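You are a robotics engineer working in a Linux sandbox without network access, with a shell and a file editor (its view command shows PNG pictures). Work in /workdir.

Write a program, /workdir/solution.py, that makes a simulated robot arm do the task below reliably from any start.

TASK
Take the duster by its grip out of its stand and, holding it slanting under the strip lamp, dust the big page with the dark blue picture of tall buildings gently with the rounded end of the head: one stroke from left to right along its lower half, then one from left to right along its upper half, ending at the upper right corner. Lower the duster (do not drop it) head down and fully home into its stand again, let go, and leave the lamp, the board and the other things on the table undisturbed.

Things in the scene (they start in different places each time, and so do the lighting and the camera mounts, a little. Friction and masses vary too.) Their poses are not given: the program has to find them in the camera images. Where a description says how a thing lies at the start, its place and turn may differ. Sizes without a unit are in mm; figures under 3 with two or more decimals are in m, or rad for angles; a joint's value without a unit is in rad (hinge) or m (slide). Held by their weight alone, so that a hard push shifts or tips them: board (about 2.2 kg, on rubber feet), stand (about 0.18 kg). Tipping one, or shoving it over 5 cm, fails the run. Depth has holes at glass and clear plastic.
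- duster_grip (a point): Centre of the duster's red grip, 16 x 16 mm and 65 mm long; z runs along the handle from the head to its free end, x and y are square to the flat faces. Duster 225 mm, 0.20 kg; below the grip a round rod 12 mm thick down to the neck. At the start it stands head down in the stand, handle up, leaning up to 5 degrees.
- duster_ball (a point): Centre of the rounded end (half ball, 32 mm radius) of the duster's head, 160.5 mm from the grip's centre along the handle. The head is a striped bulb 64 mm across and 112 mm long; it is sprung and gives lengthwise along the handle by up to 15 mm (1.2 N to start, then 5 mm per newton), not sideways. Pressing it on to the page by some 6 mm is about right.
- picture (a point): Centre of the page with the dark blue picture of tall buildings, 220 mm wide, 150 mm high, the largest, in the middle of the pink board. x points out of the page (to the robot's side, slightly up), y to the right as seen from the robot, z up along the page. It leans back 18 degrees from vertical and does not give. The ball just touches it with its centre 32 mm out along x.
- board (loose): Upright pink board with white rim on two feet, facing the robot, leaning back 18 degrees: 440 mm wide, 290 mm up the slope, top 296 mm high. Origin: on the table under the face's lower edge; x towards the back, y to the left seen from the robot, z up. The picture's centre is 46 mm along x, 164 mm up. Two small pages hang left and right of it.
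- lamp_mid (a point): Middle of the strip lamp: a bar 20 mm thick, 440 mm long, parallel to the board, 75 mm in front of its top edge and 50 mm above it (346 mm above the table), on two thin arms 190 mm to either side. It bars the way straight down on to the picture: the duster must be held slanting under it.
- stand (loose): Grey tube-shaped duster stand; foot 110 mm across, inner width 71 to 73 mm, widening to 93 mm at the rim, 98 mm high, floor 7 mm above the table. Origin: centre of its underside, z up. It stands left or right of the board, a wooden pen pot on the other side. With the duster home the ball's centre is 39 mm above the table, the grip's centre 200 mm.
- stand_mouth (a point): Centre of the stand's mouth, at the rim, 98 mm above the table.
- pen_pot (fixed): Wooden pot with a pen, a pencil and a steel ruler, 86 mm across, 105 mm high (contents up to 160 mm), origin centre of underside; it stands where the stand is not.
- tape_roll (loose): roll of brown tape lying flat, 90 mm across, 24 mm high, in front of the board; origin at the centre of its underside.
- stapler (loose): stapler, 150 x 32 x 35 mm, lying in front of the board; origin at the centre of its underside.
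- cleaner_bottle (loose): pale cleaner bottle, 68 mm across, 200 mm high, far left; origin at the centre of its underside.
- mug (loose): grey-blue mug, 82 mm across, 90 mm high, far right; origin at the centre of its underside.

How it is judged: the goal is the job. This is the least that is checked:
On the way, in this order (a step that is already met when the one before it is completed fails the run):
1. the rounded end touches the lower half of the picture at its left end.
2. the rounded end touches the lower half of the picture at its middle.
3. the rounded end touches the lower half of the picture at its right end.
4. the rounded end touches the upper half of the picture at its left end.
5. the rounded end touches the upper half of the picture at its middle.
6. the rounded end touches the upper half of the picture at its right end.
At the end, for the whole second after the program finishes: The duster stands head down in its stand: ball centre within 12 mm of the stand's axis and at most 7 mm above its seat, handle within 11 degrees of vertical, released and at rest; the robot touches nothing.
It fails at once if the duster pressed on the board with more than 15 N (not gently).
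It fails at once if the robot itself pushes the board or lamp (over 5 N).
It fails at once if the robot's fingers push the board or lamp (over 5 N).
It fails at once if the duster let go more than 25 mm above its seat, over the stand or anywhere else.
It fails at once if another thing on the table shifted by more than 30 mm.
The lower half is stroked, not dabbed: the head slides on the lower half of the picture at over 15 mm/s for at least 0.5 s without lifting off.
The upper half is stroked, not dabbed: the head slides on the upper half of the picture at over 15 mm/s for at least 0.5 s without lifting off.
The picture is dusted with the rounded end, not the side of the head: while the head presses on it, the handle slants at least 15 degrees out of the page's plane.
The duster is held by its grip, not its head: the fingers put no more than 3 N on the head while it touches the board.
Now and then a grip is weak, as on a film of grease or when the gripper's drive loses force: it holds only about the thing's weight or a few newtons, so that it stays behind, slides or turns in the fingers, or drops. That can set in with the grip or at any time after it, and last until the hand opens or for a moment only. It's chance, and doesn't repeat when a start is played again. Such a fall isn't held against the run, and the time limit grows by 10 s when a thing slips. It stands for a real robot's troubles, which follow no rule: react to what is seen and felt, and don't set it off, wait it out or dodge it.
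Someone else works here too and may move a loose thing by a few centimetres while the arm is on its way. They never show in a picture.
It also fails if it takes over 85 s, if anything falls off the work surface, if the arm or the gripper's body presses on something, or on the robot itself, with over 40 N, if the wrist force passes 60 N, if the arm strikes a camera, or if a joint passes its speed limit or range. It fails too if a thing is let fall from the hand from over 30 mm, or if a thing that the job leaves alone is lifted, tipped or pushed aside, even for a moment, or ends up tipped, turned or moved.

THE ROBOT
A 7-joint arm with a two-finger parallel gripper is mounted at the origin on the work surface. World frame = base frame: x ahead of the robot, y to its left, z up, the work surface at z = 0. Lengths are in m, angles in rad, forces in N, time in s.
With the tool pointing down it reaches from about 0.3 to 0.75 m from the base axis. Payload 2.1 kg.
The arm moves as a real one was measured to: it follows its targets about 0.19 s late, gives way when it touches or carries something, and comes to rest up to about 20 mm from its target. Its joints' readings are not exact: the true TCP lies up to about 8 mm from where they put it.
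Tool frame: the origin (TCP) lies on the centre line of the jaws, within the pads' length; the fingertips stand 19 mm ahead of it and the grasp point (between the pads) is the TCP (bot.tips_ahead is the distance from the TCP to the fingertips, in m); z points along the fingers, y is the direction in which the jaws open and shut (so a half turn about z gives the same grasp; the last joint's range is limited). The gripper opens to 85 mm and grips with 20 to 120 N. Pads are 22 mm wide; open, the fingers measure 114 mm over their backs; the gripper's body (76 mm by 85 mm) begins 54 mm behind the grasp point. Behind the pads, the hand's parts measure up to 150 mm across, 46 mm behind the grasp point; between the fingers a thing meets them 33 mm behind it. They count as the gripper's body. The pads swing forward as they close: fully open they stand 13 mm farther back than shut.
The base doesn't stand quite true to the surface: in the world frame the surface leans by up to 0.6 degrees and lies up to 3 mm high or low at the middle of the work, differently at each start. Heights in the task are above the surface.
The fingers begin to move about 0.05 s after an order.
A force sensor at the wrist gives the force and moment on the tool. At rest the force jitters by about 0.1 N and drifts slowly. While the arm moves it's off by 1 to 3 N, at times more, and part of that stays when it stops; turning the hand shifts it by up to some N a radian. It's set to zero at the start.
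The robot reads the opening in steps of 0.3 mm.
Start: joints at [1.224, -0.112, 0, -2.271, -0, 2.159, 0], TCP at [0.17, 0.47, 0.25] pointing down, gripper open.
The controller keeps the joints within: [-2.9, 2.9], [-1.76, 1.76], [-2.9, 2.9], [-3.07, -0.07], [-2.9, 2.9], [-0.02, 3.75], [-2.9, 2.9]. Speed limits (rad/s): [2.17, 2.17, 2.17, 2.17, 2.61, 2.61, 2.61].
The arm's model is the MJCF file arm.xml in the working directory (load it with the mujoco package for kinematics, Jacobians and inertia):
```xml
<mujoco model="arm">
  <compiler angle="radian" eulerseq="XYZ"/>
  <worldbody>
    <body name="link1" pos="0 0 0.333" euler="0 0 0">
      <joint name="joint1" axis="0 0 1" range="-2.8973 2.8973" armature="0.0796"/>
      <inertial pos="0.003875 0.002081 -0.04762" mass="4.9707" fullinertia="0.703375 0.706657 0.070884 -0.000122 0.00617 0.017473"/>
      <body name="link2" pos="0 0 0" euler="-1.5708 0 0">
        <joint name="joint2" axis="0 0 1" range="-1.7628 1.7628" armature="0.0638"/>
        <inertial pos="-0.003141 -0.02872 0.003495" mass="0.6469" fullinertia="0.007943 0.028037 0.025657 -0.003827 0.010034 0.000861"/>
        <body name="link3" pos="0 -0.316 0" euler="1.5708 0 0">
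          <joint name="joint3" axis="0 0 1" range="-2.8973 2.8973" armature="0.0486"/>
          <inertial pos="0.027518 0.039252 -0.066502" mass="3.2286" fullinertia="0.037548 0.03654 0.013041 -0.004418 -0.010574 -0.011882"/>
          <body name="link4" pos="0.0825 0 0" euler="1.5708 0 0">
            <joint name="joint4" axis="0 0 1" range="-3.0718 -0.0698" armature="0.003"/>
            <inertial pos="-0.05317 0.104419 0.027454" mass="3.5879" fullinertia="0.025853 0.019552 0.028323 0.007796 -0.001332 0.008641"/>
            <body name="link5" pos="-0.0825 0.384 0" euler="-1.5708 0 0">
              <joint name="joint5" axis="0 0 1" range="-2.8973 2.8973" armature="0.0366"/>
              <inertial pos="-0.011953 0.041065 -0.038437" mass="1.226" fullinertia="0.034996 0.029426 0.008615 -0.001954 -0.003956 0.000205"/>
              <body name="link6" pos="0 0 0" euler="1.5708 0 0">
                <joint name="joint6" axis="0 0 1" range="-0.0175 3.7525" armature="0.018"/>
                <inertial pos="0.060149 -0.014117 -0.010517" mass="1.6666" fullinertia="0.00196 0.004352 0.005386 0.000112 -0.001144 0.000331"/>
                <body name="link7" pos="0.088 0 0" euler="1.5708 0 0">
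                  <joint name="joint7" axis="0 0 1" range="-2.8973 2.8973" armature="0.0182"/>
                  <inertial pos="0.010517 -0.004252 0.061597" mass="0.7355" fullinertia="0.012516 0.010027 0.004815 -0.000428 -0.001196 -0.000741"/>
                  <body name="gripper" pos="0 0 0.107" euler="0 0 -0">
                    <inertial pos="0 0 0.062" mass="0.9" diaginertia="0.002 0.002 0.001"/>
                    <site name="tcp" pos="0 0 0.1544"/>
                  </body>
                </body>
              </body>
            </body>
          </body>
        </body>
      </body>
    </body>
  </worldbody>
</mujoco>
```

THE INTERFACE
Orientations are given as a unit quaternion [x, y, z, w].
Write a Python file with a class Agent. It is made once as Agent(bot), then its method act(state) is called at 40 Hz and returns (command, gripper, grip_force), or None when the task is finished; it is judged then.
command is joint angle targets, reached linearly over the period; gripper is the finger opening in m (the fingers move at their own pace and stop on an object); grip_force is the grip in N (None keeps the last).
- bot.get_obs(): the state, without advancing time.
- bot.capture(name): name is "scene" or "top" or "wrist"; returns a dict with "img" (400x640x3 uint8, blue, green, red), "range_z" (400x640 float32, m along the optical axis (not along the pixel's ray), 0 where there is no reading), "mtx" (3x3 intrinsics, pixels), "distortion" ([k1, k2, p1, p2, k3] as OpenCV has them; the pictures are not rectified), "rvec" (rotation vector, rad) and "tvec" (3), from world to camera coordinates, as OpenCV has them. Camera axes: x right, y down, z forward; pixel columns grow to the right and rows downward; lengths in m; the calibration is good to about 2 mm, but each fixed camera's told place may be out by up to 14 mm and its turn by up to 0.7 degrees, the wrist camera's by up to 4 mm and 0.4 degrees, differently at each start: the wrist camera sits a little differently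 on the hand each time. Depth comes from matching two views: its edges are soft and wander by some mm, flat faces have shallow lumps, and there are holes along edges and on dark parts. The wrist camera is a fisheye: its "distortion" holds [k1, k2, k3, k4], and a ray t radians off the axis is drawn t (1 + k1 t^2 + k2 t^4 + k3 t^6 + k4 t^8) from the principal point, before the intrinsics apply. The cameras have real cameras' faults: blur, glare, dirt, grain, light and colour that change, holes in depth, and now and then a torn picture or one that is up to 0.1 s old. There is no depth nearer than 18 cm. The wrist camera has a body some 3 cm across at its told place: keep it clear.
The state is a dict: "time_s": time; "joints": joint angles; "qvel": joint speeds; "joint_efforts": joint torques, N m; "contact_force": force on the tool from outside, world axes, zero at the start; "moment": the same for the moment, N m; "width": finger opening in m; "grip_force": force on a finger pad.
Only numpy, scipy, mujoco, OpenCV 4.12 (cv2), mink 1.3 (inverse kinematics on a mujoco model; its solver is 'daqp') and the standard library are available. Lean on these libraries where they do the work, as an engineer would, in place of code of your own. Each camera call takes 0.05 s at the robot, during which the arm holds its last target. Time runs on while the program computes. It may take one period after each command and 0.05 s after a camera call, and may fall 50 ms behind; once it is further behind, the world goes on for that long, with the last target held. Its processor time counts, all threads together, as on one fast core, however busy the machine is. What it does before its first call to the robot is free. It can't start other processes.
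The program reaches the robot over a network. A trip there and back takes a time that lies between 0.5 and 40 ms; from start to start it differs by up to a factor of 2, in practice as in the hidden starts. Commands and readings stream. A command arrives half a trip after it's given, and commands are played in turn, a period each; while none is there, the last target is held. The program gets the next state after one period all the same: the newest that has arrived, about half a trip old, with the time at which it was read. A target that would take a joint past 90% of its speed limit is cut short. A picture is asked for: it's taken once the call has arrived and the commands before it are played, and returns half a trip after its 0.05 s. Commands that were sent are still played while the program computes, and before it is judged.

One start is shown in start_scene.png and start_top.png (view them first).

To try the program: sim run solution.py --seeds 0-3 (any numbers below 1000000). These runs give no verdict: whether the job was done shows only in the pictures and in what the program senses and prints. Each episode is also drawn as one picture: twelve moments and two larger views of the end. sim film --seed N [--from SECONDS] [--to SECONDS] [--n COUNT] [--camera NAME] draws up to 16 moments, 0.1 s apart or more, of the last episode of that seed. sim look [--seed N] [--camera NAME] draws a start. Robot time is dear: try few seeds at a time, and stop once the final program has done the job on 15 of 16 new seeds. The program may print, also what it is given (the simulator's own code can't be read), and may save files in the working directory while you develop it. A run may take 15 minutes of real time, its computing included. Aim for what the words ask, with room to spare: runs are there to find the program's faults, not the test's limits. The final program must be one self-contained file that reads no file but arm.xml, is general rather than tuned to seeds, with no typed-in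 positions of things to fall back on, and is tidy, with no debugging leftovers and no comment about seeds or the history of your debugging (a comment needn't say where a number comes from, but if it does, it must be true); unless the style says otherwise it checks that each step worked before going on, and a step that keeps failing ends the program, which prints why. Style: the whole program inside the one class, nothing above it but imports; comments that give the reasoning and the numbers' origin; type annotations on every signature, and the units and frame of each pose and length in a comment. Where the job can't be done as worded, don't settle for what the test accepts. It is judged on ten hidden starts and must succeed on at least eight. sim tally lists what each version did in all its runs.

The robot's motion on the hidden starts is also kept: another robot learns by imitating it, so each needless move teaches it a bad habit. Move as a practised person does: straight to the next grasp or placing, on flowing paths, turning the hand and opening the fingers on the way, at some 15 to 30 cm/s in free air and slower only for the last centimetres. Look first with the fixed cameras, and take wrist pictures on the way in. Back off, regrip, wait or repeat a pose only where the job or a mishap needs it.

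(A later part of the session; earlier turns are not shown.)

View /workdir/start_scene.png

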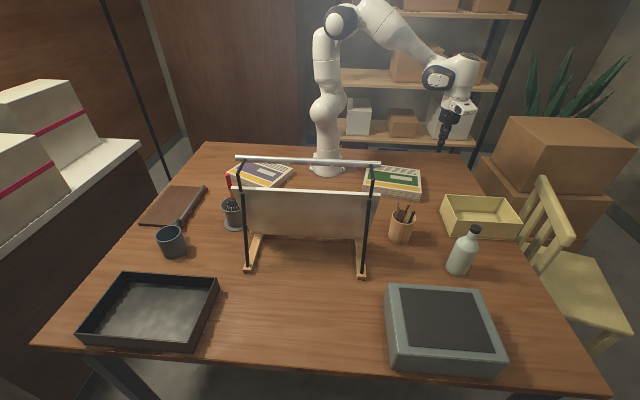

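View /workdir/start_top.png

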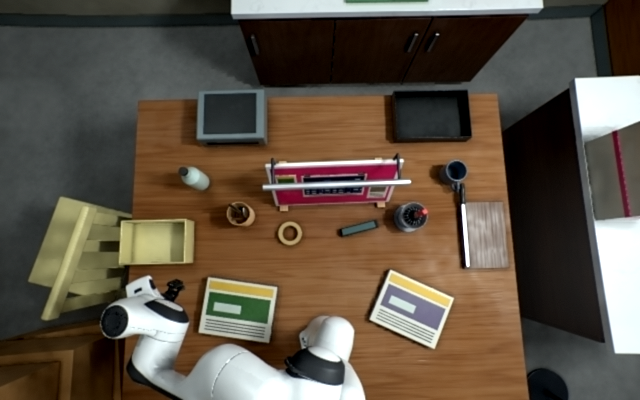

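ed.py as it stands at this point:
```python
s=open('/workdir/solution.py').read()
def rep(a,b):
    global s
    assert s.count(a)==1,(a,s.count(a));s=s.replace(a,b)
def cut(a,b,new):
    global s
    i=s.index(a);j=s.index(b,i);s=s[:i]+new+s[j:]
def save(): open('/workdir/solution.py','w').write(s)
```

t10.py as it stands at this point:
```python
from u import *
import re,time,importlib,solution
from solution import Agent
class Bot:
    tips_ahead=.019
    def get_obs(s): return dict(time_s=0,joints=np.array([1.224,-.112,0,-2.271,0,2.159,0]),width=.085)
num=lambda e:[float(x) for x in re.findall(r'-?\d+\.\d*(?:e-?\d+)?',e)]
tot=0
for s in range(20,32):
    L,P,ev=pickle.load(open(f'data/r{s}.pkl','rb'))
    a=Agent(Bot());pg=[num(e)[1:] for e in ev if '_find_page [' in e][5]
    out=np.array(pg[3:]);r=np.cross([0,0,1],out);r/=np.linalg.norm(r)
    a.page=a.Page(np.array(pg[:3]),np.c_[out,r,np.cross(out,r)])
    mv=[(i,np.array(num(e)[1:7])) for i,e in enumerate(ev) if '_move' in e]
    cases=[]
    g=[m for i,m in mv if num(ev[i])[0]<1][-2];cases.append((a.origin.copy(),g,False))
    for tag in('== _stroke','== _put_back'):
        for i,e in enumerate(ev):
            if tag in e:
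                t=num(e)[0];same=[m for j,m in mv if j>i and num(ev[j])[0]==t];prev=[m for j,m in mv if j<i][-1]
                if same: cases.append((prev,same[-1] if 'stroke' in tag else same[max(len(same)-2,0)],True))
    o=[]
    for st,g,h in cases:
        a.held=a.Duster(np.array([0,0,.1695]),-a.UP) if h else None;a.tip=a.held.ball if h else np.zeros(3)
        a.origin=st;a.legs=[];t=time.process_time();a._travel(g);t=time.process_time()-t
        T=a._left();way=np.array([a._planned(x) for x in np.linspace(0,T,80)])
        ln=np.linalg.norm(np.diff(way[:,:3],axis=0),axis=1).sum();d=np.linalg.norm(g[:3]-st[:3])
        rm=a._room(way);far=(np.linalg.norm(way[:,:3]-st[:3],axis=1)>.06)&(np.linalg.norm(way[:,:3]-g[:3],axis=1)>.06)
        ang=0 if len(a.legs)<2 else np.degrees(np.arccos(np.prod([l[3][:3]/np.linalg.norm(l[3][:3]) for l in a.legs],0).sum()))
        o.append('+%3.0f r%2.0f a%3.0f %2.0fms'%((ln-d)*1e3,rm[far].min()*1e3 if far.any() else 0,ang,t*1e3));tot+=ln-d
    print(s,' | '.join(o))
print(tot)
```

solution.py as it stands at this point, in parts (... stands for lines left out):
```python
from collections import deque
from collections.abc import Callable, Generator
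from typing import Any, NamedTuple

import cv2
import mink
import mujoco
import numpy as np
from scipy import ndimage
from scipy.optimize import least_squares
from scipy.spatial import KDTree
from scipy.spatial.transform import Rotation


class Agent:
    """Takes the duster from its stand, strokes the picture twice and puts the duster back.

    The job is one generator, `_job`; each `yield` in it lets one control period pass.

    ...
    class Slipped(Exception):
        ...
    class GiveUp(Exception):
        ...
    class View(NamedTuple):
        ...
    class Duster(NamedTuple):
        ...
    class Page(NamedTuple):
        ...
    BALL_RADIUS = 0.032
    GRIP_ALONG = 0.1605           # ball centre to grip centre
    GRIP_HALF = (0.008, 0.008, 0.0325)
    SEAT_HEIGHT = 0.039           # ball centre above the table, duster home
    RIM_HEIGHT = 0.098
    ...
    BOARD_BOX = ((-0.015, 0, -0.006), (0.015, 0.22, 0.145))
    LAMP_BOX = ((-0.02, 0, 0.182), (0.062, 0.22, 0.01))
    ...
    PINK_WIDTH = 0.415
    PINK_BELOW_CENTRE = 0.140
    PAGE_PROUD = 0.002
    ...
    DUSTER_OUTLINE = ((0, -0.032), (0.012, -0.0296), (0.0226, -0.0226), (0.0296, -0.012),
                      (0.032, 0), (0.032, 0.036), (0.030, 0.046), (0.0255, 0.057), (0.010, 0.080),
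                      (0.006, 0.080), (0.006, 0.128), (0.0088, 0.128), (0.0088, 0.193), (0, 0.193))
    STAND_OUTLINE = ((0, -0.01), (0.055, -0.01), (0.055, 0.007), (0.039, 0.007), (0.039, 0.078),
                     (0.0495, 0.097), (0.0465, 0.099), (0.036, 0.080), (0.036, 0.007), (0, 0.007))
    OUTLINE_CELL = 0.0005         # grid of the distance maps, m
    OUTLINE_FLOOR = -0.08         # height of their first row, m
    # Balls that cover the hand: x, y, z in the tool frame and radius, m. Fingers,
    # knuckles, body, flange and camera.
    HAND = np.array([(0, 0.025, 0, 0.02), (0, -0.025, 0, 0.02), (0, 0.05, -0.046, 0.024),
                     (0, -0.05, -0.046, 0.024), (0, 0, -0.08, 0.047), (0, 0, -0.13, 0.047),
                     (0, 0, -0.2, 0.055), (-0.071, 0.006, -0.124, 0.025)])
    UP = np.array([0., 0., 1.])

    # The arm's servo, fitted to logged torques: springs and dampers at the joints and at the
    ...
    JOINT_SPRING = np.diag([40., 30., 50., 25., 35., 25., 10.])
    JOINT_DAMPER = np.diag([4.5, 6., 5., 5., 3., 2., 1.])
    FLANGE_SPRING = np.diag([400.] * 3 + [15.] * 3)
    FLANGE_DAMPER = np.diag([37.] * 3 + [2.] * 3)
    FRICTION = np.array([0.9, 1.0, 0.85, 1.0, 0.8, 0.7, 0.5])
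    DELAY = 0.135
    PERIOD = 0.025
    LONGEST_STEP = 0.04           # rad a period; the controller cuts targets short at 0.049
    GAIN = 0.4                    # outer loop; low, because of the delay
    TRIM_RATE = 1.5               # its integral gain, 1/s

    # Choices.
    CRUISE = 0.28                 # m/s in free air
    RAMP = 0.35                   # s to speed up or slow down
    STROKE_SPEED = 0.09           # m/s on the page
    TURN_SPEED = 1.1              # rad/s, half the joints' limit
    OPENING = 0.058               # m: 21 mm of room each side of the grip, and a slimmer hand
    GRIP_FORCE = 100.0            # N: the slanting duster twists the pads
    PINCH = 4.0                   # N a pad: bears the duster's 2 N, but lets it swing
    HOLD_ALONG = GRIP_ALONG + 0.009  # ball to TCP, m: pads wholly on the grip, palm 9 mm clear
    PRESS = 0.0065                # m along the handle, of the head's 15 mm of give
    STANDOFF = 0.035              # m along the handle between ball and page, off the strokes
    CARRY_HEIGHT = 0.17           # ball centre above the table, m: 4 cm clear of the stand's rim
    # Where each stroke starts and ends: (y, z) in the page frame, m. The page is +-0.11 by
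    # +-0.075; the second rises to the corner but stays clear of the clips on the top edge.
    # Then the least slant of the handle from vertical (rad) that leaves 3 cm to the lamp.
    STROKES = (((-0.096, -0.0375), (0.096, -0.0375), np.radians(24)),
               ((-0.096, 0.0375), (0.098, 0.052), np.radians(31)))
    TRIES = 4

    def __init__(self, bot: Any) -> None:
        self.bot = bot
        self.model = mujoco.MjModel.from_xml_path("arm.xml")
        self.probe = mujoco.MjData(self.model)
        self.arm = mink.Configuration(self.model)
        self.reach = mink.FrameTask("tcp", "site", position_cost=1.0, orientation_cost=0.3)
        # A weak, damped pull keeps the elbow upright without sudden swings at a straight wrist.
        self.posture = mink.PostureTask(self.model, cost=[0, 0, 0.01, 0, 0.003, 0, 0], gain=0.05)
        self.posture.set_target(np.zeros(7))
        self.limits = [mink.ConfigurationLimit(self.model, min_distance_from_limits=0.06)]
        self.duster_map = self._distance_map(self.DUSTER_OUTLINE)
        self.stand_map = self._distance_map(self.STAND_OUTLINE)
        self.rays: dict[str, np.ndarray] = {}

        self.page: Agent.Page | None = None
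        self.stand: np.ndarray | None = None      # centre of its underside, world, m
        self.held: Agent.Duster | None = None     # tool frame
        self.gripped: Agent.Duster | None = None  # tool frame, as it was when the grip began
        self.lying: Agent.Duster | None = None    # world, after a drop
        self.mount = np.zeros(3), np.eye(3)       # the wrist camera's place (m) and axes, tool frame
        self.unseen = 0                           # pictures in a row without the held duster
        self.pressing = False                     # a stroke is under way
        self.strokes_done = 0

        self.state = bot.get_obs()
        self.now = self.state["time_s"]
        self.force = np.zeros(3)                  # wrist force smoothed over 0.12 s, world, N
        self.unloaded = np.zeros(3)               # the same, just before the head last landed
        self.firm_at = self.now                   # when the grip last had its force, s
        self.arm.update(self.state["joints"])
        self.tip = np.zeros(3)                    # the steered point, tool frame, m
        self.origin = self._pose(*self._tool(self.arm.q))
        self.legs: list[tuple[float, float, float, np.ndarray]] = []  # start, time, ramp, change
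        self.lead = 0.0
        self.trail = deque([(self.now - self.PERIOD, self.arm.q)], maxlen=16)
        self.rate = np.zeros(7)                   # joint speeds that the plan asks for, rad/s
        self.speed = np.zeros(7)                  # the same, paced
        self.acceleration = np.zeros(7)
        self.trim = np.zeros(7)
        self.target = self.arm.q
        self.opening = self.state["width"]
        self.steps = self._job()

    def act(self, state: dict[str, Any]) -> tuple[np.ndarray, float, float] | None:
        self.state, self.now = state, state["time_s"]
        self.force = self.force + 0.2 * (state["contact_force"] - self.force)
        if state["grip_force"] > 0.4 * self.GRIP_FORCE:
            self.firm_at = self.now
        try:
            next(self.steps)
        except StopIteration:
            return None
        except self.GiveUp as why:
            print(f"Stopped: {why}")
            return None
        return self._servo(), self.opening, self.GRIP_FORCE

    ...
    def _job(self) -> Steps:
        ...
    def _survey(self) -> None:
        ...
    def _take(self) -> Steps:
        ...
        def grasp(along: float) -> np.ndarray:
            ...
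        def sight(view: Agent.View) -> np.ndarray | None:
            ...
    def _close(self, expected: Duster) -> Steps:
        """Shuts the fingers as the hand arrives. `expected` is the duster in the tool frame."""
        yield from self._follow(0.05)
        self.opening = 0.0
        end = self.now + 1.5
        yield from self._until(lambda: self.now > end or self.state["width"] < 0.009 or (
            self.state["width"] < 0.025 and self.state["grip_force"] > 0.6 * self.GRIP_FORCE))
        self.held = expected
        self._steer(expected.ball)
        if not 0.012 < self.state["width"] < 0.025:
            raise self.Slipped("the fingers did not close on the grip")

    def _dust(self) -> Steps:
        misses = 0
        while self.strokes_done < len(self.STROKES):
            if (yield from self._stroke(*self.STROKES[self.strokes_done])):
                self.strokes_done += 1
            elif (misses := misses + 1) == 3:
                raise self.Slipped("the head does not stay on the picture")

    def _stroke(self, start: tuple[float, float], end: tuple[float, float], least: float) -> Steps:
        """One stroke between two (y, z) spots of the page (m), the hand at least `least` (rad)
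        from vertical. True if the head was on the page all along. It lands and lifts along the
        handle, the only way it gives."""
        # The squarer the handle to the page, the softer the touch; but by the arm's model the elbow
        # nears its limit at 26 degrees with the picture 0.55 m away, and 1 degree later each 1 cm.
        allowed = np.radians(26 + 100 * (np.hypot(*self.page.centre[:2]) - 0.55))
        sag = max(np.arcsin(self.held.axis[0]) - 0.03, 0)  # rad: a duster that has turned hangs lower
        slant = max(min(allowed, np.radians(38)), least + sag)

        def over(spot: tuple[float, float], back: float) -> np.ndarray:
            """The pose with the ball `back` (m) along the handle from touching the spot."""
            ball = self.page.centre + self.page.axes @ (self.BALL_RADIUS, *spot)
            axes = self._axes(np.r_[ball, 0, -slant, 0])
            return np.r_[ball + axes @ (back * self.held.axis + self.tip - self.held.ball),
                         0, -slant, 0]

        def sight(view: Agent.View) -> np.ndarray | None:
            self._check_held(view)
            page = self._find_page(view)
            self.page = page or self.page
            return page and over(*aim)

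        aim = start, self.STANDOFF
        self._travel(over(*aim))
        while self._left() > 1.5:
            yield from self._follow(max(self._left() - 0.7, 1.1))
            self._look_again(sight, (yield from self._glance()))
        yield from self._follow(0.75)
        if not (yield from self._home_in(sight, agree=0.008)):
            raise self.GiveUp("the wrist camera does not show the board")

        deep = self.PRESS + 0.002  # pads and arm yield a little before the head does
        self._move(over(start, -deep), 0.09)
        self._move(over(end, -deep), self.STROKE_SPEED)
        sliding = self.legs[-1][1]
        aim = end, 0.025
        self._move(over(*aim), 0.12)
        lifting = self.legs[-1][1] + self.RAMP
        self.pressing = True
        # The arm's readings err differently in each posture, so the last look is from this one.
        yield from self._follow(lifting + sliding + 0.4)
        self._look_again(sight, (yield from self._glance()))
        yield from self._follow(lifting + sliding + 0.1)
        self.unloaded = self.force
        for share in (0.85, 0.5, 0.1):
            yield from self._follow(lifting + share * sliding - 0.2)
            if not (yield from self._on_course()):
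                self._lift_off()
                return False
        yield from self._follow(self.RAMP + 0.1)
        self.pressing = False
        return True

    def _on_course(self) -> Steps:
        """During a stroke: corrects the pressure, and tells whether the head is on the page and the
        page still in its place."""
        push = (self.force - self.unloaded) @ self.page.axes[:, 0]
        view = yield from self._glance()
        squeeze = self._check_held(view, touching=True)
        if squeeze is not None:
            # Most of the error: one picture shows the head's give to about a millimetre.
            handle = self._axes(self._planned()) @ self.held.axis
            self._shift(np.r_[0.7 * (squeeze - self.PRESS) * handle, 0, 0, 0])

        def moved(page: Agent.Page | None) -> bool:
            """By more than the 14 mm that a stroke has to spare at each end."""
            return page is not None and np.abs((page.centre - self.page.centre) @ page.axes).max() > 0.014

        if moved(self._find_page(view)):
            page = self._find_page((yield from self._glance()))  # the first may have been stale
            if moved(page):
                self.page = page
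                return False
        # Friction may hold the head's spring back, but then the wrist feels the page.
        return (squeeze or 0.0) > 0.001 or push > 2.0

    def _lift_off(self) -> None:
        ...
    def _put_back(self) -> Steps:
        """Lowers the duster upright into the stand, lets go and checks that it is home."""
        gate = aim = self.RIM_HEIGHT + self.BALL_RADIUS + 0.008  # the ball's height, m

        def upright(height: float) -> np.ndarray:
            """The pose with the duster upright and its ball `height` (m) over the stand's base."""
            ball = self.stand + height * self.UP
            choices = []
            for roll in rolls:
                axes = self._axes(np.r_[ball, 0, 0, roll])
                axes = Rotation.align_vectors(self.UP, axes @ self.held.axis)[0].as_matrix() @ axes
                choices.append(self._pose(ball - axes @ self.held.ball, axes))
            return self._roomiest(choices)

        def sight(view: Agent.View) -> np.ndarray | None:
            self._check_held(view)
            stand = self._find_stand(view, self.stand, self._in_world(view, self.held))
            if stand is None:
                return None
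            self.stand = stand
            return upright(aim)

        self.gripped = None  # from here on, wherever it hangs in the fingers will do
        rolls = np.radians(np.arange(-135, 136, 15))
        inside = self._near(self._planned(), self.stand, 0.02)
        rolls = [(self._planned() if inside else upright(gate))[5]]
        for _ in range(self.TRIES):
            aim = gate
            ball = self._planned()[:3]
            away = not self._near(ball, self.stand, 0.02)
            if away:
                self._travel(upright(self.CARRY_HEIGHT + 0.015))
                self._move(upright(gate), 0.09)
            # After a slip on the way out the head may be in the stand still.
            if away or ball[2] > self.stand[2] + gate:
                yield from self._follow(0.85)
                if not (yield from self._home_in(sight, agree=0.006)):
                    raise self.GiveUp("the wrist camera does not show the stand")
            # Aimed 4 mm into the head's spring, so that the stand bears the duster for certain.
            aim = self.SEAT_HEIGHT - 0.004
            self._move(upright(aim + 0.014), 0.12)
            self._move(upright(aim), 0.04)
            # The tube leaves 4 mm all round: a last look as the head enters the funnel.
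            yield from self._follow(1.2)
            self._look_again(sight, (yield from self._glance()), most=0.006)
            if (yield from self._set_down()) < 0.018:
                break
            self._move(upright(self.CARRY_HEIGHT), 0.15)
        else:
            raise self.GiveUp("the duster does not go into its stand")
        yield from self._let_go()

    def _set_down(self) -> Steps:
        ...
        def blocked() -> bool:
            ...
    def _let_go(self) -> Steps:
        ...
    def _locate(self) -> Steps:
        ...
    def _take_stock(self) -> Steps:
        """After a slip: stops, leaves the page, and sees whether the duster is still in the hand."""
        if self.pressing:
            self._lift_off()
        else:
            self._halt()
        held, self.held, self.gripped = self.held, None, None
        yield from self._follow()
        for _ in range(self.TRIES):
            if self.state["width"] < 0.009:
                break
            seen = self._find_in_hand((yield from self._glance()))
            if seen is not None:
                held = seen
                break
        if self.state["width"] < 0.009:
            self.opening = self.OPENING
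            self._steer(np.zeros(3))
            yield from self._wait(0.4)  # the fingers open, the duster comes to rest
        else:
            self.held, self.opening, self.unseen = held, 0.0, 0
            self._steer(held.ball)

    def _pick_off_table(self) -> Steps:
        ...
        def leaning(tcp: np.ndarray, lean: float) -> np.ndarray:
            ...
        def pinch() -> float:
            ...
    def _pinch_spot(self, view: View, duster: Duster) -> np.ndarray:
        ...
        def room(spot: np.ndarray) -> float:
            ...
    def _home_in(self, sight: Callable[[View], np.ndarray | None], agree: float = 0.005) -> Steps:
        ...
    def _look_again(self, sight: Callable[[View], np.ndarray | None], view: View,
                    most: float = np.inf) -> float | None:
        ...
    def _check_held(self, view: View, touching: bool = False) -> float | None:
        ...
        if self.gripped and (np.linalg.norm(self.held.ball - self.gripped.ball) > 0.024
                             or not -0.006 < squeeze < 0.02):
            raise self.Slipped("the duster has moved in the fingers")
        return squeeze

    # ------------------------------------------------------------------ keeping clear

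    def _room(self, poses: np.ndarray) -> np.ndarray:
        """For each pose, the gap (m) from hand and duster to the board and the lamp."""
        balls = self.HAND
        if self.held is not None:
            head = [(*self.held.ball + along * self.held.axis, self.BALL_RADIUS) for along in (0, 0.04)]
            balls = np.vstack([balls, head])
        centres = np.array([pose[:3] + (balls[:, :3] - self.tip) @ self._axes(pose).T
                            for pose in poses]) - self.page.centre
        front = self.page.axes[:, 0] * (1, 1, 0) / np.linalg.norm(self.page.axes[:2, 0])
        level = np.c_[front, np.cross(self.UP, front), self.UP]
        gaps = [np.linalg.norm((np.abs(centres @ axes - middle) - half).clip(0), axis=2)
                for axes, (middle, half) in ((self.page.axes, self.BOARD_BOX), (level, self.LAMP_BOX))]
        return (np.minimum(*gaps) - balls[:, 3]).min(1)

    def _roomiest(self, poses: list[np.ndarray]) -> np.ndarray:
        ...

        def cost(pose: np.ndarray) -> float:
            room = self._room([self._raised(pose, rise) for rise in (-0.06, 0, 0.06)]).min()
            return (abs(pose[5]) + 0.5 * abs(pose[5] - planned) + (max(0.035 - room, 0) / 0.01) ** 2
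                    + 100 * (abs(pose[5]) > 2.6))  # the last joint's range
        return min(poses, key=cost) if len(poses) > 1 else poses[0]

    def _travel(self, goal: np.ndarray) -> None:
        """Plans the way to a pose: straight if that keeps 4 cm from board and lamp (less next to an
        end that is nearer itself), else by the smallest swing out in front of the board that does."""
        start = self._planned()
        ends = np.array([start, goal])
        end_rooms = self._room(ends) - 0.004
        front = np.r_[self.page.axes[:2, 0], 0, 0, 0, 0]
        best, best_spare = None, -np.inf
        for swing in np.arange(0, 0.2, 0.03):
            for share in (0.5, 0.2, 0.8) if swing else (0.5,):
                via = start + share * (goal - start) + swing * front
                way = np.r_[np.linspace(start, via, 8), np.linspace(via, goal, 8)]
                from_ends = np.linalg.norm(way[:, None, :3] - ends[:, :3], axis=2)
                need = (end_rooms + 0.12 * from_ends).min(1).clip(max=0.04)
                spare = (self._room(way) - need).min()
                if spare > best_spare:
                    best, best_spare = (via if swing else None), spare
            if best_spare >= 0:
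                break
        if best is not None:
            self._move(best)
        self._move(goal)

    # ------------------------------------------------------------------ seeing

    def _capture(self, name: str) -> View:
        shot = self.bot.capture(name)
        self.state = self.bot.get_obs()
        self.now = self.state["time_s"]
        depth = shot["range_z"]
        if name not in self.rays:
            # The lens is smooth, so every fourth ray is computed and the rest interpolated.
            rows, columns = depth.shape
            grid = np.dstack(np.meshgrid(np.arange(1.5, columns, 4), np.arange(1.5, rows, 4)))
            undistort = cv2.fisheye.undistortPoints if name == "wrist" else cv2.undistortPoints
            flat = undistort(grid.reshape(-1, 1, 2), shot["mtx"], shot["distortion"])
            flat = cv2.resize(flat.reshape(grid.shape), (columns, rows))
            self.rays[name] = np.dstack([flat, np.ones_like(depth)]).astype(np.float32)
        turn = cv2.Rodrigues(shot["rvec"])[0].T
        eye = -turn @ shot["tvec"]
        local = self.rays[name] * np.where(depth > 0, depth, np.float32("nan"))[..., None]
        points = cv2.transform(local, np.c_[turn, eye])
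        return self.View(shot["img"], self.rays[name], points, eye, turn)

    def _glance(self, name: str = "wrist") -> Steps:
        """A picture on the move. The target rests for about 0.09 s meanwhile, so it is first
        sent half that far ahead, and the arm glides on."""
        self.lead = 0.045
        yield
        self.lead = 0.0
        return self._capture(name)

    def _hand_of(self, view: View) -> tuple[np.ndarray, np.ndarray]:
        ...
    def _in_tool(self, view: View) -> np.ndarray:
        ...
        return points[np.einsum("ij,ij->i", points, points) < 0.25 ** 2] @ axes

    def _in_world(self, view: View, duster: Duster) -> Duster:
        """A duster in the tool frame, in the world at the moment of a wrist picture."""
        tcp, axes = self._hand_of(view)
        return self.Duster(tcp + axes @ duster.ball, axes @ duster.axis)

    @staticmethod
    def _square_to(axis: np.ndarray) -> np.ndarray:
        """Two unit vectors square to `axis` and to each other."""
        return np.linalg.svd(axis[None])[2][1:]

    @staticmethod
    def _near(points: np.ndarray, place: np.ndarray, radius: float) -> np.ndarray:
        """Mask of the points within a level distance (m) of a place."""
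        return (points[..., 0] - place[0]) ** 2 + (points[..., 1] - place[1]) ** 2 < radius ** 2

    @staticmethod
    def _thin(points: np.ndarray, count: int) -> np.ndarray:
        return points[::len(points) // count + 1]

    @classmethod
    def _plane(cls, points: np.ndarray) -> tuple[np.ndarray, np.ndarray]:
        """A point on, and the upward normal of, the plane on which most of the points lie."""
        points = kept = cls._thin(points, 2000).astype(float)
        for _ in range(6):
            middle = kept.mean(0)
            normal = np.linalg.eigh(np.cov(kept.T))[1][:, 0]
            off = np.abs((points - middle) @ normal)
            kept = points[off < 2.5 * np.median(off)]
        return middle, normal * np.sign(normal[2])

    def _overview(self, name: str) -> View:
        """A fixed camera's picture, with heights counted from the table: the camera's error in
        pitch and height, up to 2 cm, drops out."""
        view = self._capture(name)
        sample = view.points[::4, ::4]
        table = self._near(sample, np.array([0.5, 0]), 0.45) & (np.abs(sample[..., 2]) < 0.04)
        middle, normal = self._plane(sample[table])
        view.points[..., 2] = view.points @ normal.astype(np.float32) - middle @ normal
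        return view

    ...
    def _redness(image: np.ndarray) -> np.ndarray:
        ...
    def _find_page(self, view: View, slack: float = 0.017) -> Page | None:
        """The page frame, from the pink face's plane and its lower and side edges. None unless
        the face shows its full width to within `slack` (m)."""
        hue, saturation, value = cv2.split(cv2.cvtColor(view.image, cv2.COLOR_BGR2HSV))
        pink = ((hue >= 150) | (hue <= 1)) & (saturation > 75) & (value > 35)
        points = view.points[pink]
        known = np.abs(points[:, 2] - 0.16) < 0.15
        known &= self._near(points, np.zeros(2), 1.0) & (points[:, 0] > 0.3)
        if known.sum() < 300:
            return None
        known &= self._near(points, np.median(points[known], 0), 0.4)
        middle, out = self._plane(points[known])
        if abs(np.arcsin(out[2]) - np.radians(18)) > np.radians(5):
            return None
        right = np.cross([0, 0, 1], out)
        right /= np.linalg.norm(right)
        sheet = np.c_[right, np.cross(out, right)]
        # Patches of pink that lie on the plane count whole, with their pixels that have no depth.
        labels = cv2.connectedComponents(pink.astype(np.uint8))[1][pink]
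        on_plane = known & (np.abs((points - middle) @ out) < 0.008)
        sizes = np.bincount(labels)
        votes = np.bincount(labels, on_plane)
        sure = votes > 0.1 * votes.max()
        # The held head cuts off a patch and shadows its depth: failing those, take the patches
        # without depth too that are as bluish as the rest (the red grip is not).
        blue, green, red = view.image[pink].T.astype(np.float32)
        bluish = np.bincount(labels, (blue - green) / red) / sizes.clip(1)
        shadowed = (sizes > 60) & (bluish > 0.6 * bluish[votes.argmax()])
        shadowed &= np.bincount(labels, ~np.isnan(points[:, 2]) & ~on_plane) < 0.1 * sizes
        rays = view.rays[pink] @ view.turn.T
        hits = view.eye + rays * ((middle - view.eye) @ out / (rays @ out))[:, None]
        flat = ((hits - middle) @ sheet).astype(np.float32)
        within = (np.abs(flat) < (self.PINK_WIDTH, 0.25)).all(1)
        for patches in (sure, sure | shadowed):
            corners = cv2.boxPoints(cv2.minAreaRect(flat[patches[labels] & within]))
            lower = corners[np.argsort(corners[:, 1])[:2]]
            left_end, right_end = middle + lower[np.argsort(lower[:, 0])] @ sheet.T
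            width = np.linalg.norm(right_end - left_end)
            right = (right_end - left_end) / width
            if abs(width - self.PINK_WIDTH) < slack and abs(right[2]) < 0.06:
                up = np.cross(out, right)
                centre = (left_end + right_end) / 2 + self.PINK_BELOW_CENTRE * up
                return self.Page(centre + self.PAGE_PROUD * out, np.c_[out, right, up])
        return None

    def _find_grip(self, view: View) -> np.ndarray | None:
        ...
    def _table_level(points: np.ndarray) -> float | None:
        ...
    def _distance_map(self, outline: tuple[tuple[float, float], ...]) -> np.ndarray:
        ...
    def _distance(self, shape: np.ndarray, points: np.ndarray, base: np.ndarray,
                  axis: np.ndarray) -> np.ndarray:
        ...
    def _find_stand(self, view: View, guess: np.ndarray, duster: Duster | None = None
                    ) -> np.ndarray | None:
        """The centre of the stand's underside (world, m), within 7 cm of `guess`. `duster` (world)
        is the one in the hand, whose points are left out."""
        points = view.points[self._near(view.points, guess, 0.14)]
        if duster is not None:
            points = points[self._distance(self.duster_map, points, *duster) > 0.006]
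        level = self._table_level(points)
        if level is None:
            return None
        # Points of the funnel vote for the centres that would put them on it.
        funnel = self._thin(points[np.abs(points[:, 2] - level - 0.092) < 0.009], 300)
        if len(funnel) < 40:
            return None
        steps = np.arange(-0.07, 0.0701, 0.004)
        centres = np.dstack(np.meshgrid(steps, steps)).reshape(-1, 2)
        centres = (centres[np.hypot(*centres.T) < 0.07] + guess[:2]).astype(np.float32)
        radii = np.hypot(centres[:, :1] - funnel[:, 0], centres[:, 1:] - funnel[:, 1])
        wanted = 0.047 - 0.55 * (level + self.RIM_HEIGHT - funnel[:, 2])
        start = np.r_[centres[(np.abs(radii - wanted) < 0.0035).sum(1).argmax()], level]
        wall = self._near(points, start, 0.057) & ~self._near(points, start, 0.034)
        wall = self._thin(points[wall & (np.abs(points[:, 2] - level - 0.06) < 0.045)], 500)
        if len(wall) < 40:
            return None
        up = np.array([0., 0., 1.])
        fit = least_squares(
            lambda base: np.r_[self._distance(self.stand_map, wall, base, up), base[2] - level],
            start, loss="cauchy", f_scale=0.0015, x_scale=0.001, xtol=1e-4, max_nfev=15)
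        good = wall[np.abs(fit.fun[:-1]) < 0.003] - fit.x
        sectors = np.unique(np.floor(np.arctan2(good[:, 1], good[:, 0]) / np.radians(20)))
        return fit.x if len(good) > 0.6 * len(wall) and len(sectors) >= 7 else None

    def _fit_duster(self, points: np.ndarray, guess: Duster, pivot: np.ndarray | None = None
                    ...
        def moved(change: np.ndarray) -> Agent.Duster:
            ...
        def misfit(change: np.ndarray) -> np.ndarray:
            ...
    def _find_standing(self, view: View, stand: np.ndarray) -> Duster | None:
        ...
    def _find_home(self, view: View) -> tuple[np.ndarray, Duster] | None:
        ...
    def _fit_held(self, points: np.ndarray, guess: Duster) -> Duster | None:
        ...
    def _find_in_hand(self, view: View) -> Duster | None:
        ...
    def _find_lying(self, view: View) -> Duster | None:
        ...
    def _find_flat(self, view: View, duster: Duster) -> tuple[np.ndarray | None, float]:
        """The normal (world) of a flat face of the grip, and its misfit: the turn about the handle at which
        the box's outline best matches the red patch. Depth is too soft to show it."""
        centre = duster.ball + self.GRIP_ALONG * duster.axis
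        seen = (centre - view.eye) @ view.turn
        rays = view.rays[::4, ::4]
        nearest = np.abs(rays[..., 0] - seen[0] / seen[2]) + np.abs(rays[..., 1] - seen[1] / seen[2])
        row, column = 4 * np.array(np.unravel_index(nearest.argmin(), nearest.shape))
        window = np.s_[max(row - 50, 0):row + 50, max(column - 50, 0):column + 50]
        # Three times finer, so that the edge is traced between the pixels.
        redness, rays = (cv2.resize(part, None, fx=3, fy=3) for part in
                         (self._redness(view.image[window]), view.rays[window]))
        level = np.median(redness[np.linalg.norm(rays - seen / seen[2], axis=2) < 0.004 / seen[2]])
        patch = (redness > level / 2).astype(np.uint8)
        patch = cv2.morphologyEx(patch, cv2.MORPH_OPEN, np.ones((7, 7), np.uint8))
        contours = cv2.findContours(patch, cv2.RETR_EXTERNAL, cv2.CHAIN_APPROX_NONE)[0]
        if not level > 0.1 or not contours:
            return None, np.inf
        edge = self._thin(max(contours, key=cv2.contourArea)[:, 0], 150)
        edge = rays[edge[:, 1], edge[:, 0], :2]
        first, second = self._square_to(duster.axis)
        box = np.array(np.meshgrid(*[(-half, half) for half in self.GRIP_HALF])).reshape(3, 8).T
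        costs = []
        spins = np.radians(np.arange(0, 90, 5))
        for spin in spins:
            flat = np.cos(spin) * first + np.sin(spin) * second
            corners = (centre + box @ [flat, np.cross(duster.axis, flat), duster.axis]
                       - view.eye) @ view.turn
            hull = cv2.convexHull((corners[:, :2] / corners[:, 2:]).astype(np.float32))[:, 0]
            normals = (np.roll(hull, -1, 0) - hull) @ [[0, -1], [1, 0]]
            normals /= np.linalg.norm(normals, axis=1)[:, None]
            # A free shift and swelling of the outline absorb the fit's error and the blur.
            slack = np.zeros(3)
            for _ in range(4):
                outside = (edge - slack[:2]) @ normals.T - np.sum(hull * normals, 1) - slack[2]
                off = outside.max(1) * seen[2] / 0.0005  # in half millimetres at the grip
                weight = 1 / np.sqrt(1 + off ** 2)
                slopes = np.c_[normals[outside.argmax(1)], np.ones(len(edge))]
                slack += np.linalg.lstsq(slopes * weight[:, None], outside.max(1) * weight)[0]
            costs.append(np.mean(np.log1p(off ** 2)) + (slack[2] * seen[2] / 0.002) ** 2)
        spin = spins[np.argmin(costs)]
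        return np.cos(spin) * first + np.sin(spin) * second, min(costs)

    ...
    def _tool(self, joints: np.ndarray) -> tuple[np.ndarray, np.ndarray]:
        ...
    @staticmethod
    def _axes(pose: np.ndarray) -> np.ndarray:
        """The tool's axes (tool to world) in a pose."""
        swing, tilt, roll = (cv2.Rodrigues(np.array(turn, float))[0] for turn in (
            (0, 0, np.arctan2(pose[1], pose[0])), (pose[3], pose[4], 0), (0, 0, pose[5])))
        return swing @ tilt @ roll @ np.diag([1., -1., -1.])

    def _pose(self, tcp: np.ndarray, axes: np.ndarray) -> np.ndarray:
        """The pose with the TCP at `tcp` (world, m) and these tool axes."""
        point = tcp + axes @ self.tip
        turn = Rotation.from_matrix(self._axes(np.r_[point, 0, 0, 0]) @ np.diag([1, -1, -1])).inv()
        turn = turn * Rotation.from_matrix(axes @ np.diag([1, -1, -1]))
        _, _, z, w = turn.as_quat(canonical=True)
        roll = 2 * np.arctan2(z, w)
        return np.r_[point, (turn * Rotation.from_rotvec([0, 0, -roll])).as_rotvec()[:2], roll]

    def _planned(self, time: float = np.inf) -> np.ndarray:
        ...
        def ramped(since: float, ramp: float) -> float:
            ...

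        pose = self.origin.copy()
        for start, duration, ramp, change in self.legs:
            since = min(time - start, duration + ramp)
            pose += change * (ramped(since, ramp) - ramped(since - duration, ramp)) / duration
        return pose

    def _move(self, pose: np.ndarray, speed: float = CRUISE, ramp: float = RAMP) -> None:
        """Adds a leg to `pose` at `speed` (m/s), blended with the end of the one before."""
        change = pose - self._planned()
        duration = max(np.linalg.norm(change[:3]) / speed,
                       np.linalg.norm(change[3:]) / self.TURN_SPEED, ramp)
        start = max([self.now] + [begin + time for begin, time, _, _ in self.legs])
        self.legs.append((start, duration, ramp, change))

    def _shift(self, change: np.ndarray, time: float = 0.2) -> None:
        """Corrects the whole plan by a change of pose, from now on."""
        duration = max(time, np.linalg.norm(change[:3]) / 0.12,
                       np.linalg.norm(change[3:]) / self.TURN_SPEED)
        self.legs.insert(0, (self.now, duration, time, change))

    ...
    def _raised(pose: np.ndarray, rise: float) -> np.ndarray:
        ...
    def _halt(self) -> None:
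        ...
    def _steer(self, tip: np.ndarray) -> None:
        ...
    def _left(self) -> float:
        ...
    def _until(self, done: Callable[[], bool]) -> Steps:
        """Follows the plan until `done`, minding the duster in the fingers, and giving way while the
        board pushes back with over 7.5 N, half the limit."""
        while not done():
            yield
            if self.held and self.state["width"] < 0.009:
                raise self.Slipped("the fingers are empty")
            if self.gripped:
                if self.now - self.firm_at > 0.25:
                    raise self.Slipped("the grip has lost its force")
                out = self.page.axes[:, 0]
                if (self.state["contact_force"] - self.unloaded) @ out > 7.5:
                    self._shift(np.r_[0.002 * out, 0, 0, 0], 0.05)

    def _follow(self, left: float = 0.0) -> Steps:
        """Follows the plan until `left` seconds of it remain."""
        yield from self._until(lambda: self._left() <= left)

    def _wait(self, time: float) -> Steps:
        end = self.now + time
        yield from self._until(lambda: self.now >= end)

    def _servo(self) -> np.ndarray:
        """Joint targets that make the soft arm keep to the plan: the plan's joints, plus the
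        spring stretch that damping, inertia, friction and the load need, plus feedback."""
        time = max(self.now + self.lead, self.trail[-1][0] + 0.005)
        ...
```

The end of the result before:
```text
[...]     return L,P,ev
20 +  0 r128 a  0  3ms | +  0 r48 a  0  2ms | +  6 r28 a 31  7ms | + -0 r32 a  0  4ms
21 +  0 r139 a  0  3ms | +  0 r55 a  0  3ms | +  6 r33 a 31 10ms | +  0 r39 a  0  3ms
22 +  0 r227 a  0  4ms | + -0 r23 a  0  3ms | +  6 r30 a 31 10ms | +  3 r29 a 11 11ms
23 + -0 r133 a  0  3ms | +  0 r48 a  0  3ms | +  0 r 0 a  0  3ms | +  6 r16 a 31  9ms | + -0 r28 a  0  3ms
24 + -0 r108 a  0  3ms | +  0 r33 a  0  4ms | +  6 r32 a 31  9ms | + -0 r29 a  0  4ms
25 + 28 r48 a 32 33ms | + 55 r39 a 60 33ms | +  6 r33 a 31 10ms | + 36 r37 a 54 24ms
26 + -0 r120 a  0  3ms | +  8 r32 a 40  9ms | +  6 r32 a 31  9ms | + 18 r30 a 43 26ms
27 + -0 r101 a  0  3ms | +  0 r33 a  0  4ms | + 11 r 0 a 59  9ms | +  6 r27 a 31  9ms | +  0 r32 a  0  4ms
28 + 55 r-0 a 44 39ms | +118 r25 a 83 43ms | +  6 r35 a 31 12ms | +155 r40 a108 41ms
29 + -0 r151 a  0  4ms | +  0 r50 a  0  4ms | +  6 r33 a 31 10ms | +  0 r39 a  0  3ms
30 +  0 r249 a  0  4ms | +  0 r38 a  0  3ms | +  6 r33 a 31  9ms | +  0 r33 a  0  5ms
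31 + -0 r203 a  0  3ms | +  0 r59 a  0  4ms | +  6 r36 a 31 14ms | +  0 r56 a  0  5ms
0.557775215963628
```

```bash
cd /workdir && cp solution.py v16.py && cat > e1.py <<'E'
from ed import *
cut('    @staticmethod\n    def _axes','    def _pose(','''    @classmethod
    def _axes(cls, pose: np.ndarray) -> np.ndarray:
        """The tool's axes (tool to world) in a pose, or in each of a row of poses."""
        swing, tilt, roll = (Rotation.from_rotvec(turn).as_matrix() for turn in (
            np.arctan2(pose[..., 1:2], pose[..., :1]) * cls.UP,
            pose[..., 3:] * (1, 1, 0), pose[..., 3:] * cls.UP))
        return swing @ tilt @ roll * (1, -1, -1)

''')
rep('''        centres = np.array([pose[:3] + (balls[:, :3] - self.tip) @ self._axes(pose).T
                            for pose in poses]) - self.page.centre
''','''        poses = np.asarray(poses)
        centres = (balls[:, :3] - self.tip) @ self._axes(poses).transpose(0, 2, 1)
        centres += poses[:, None, :3] - self.page.centre
''')
rep('def _room(self, poses: np.ndarray)','def _room(self, poses: np.ndarray | list[np.ndarray])')
cut('    def _travel(','    # ------------------------------------------------------------------ seeing','''    def _travel(self, goal: np.ndarray) -> None:
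        """Plans the way to a pose: straight if that keeps 4 cm from board and lamp (less next to an
        end that is nearer itself), else by the quickest swing out in front of the board that does.
        The hand may turn before or after the swing's corner, so as to pass the lamp slanting."""
        start = self._planned()
        ends = np.array([start, goal])

        def shortfall(vias: np.ndarray) -> np.ndarray:
            """For each corner pose, by how much (m) the way through it comes too near."""
            ways = np.r_[np.linspace(start, vias, 10), np.linspace(vias, goal, 10)]
            from_ends = np.linalg.norm(ways[..., None, :3] - ends[:, :3], axis=3)
            need = (self._room(ends) - 0.004 + 0.12 * from_ends).min(2).clip(max=0.04)
            return (need - self._room(ways.reshape(-1, 6)).reshape(need.shape)).max(0).clip(0)

        if shortfall(ends.mean(0)[None])[0] > 0:
            front = np.r_[self.page.axes[:2, 0], 0, 0, 0, 0]
            vias = np.array([start + np.repeat((share, turned), 3) * (goal - start) + swing * front
                             for swing in (0.015, 0.03, 0.05, 0.075, 0.1, 0.13, 0.16, 0.19)
                             for share in (0.1, 0.3, 0.5, 0.7, 0.9) for turned in (0, share, 1)])
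            times = [self._duration(via - start) + self._duration(goal - via) for via in vias]
            self._move(vias[np.argmin(times + 100 * shortfall(vias))])  # 1 cm is worth a second
        self._move(goal)

''')
cut('    def _move(','    def _shift(','''    def _duration(self, change: np.ndarray, speed: float = CRUISE, ramp: float = RAMP) -> float:
        """The time (s) for a change of pose at `speed` (m/s), less one `ramp` (s)."""
        return max(np.linalg.norm(change[:3]) / speed,
                   np.linalg.norm(change[3:]) / self.TURN_SPEED, ramp)

    def _move(self, pose: np.ndarray, speed: float = CRUISE, ramp: float = RAMP) -> None:
        """Adds a leg to `pose` at `speed` (m/s), blended with the end of the one before."""
        change = pose - self._planned()
        start = max([self.now] + [begin + time for begin, time, _, _ in self.legs])
        self.legs.append((start, self._duration(change, speed, ramp), ramp, change))

''')
rep('''        duration = max(time, np.linalg.norm(change[:3]) / 0.12,
                       np.linalg.norm(change[3:]) / self.TURN_SPEED)
        self.legs.insert(0, (self.now, duration, time, change))''','''        self.legs.insert(0, (self.now, self._duration(change, 0.12, time), time, change))''')
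rep('''            # Most of the error: one picture shows the head's give to about a millimetre.''','''            # Half the error: friction makes the head's give lag behind the hand.''')
rep('0.7 * (squeeze - self.PRESS)','0.5 * (squeeze - self.PRESS)')
save()
E
python e1.py
python - <<'E'
s=open('/workdir/t10.py').read()
s=s.replace("        o.append(","""        import mink
        q4=9;pe=0
        a.arm.update(np.array([np.arctan2(st[1],st[0]),0,0,-2.3,0,2.2,0]))
        for k,p in enumerate([way[0]]*20+list(way)):
            ax=a._axes(p);a.reach.set_target(mink.SE3.from_rotation_and_translation(mink.SO3.from_matrix(ax),p[:3]-ax@a.tip))
            for _ in range(2): a.arm.integrate_inplace(mink.solve_ik(a.arm,[a.reach,a.posture],.025,'daqp',damping=1e-4,limits=a.limits),.025)
            if k>=20: q4=min(q4,a.arm.q[3]+3.07);pe=max(pe,np.linalg.norm(fk(a.arm.q)[0]-p[:3]+ax@a.tip))
        o.append('q%.2f e%.0f '%(q4,pe*1e3)+""").replace("t*1e3));tot","t*1e3));tot")
open('/workdir/t10.py','w').write(s)
E
python t10.py
```

```text
20 q0.71 e0 +  0 r128 a  0  3ms | q0.31 e0 +  0 r48 a  0  2ms | q0.34 e0 +  2 r20 a 16 19ms | q0.56 e0 + -0 r32 a  0  2ms
21 q0.80 e0 +  0 r139 a  0  2ms | q0.37 e0 +  0 r55 a  0  2ms | q0.32 e0 +  2 r25 a 16 22ms | q0.52 e0 +  0 r39 a  0  2ms
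22 q0.80 e0 +  0 r227 a  0  2ms | q0.30 e0 + -0 r23 a  0  2ms | q0.34 e0 +  1 r23 a 16 20ms | q0.34 e0 +  1 r26 a  6 21ms
23 q0.28 e0 + -0 r133 a  0  2ms | q0.32 e0 +  0 r48 a  0  2ms | q0.27 e0 +  0 r 0 a  0  2ms | q0.34 e0 +  2 r 9 a 16 22ms | q0.56 e0 + -0 r28 a  0  2ms
24 q0.30 e0 + -0 r108 a  0  2ms | q0.34 e0 +  0 r33 a  0  1ms | q0.31 e0 +  2 r24 a 16 27ms | q0.44 e0 + -0 r29 a  0  4ms
25 q0.37 e0 +  8 r27 a 24 21ms | q0.29 e0 + 34 r39 a 45 20ms | q0.34 e0 +  1 r26 a 16 18ms | q0.35 e0 + 25 r32 a 46 19ms
26 q0.80 e0 + -0 r120 a  0  2ms | q0.32 e0 + 17 r38 a 50 21ms | q0.29 e0 +  1 r25 a 16 21ms | q0.39 e0 +  1 r23 a  9 21ms
27 q0.27 e0 + -0 r101 a  0  1ms | q0.32 e0 +  0 r33 a  0  2ms | q0.21 e0 +  6 r 0 a 68 19ms | q0.34 e0 +  2 r19 a 16 21ms | q0.45 e0 +  0 r32 a  0  1ms
28 q0.28 e0 + 72 r14 a 55 18ms | q0.36 e0 +112 r42 a 87 23ms | q0.29 e0 +  1 r27 a 16 25ms | q0.39 e0 +100 r35 a 99 23ms
29 q0.24 e0 + -0 r151 a  0  2ms | q0.32 e0 +  0 r50 a  0  2ms | q0.35 e0 +  1 r25 a 16 22ms | q0.46 e0 +  0 r39 a  0  2ms
30 q0.80 e0 +  0 r249 a  0  2ms | q0.29 e0 +  0 r38 a  0  2ms | q0.35 e0 +  2 r26 a 16 19ms | q0.58 e0 +  0 r33 a  0  2ms
31 q0.32 e0 + -0 r203 a  0  2ms | q0.42 e0 +  0 r59 a  0  2ms | q0.50 e0 +  2 r29 a 16 14ms | q0.71 e0 +  0 r56 a  0  2ms
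0.39287801905921055
```

```bash
cd /workdir && cat > e2.py <<'E'
from ed import *
rep('(0.015, 0.03, 0.05, 0.075, 0.1, 0.13, 0.16, 0.19)','(0.03, 0.05, 0.075, 0.1, 0.13, 0.16, 0.19)')
rep('''        up = np.array([0., 0., 1.])
        fit = least_squares(
            lambda base: np.r_[self._distance(self.stand_map, wall, base, up), base[2] - level],''','''        fit = least_squares(
            lambda base: np.r_[self._distance(self.stand_map, wall, base, self.UP), base[2] - level],''')
rep('''        good = wall[np.abs(fit.fun''','''        # Most points must fit, and from 140 degrees of the wall: a short arc fixes no centre.
        good = wall[np.abs(fit.fun''')
rep('''    def _glance(self, name: str = "wrist") -> Steps:
        """A picture on the move. The target rests for about 0.09 s meanwhile, so it is first
        sent half that far ahead, and the arm glides on."""''','''    def _glance(self) -> Steps:
        """A wrist picture on the move. The target rests for about 0.09 s meanwhile, so it is first
        sent half that far ahead, and the arm glides on."""''')
rep('''        self.lead = 0.0
        return self._capture(name)''','''        self.lead = 0.0
        return self._capture("wrist")''')
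rep('''    def _capture(self, name: str) -> View:
''','''    def _capture(self, name: str) -> View:
        """One picture from the named camera; the state is read afresh, as time has passed."""
''')
rep('''    def _thin(points: np.ndarray, count: int) -> np.ndarray:
''','''    def _thin(points: np.ndarray, count: int) -> np.ndarray:
        """At most `count` of the points, evenly picked: computing takes the robot's time."""
''')
rep('''    def _wait(self, time: float) -> Steps:
''','''    def _wait(self, time: float) -> Steps:
        """Follows the plan for `time` (s)."""
''')
rep('''    def _dust(self) -> Steps:
''','''    def _dust(self) -> Steps:
        """The strokes still to do. After three misses the grip is taken to be at fault."""
''')
rep('''    def act(self, state: dict[str, Any]) -> tuple[np.ndarray, float, float] | None:
''','''    def act(self, state: dict[str, Any]) -> tuple[np.ndarray, float, float] | None:
        """One period: joint targets (rad), opening (m) and grip force (N), or None at the end."""
''')
rep('''        self.origin = self._pose(*self._tool(self.arm.q))
        self.legs: list[tuple[float, float, float, np.ndarray]] = []  # start, time, ramp, change
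        self.lead = 0.0
        self.trail''','''        # The plan: a first pose, and legs of (start, duration, ramp, all in s; change of pose).
        self.origin = self._pose(*self._tool(self.arm.q))
        self.legs: list[tuple[float, float, float, np.ndarray]] = []
        self.lead = 0.0                           # how far ahead in the plan the target is, s
        # The plan's recent joint angles as (s, rad), to compare with the delayed readings.
        self.trail''')
rep('''        self.acceleration = np.zeros(7)
        self.trim = np.zeros(7)
        self.target = self.arm.q
        self.opening = self.state["width"]
        self.steps''','''        self.acceleration = np.zeros(7)           # smoothed, rad/s^2
        self.trim = np.zeros(7)                   # the outer loop's integral, rad
        self.target = self.arm.q                  # the last command, rad
        self.opening = self.state["width"]        # the fingers' order, m
        self.steps''')
rep('''        table = self._near(sample, np.array([0.5, 0]), 0.45)''','''        # Low points in the arm's working area.
        table = self._near(sample, np.array([0.5, 0]), 0.45)''')
rep('''        known = np.abs(points[:, 2] - 0.16) < 0.15
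''','''        # Pink points at the board's height (1 to 31 cm), ahead of the robot and near one another.
        known = np.abs(points[:, 2] - 0.16) < 0.15
''')
rep('''        """The normal (world) of a flat face of the grip, and its misfit: the turn about the handle at which
        the box's outline best matches the red patch. Depth is too soft to show it."""''','''        """The normal (world) of a flat face of the grip, and its misfit. Depth is too soft to show
        it, so this seeks the turn about the handle at which a box's outline fits the red patch."""''')
rep('''    # Balls that cover the hand: x, y, z in the tool frame and radius, m. Fingers,
    # knuckles, body, flange and camera.''','''    # Balls that cover the hand (fingers, knuckles, body, flange and camera): x, y, z in the tool
    # frame and radius, m.''')
rep('''    # Then the least slant of the handle from vertical (rad) that leaves 3 cm to the lamp.''','''    # Then the hand's least slant from vertical (rad), which keeps it clear of the lamp.''')
rep('''            # Aimed 4 mm into the head's spring, so that the stand bears the duster for certain.
''','''            # Aimed 4 mm into the head's spring, so that the stand bears the duster for certain.
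''')
rep('''            if (yield from self._set_down()) < 0.018:
                break''','''            if (yield from self._set_down()) < 0.018:  # on the funnel it would stop 7 cm short
                break''')
rep('''        self.gripped = None  # from here on, wherever it hangs in the fingers will do
''','''        self.gripped = None  # from here on, wherever it hangs in the fingers will do
        # The roll is chosen once, and kept if the head is over the stand already.
''')
rep('''        self.pressing = True
        # The arm's''','''        self.pressing = True
        # The arm's''')
rep('''        for share in (0.85, 0.5, 0.1):
''','''        for share in (0.85, 0.5, 0.1):  # of the stroke still ahead
''')
rep('''        sliding = self.legs[-1][1]
''','''        sliding = self.legs[-1][1]  # s
''')
rep('''        lifting = self.legs[-1][1] + self.RAMP
''','''        lifting = self.legs[-1][1] + self.RAMP  # s
''')
rep('''        if not 0.012 < self.state["width"] < 0.025:''','''        if not 0.012 < self.state["width"] < 0.025:  # 16 mm over the flats, 23 mm over the corners''')
rep('''            if self.held and self.state["width"] < 0.009:''','''            if self.held and self.state["width"] < self.EMPTY:''')
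s2=open('solution.py').read()
import ed
ed.s=ed.s.replace('self.state["width"] < 0.009','self.state["width"] < self.EMPTY')
rep('''    GRIP_FORCE = 100.0''','''    EMPTY = 0.009                 # m: fingers this close hold not even the 12 mm rod
    GRIP_FORCE = 100.0''')
save()
E
python e2.py; awk 'length>104{print FILENAME":"FNR": "length}' solution.py; python -m pyflakes solution.py 2>&1 | head; python - <<'E'
import ast
t=ast.parse(open('/workdir/solution.py').read())
for n in ast.walk(t):
    if isinstance(n,ast.FunctionDef):
        if n.returns is None or any(a.annotation is None and a.arg not in('self','cls') for a in n.args.args): print(n.name)
import re
s=open('/workdir/solution.py').read()
for c in re.findall(r'^    ([A-Z_]+) =',s,re.M):
    if len(re.findall(r'\b'+c+r'\b',s))<2: print('unused',c)
E
cat mkinj.py
```

```text
solution.py:260: 105
solution.py:367: 106
import sys
# test-only faults: trigger, delay, pad force, duration; the force reading is masked as with grease
trig,delay,force,dur=sys.argv[1],*map(float,sys.argv[2:5])
open('inj.py','w').write(f'''
_act=Agent.act
def act(s,st):
    if not hasattr(s,'t_inj') and ({trig}): s.t_inj=s.now+{delay};s.off=False
    on=hasattr(s,'t_inj') and s.now>s.t_inj and not s.off
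    if on and st['width']>.012: st=dict(st,grip_force=98.)
    s.on=on
    r=_act(s,st)
    if on and r is not None:
        if r[1]>.03 or s.now>s.t_inj+{dur}: s.off=True;return r
        return r[0],(.016-{force}/59.5e3),r[2]
    return r
Agent.act=act
_cap=Agent._capture
def cap(s,n):
    v=_cap(s,n)
    if getattr(s,'on',0): s.state=dict(s.state,grip_force=98.)
    return v
Agent._capture=cap
''')
```

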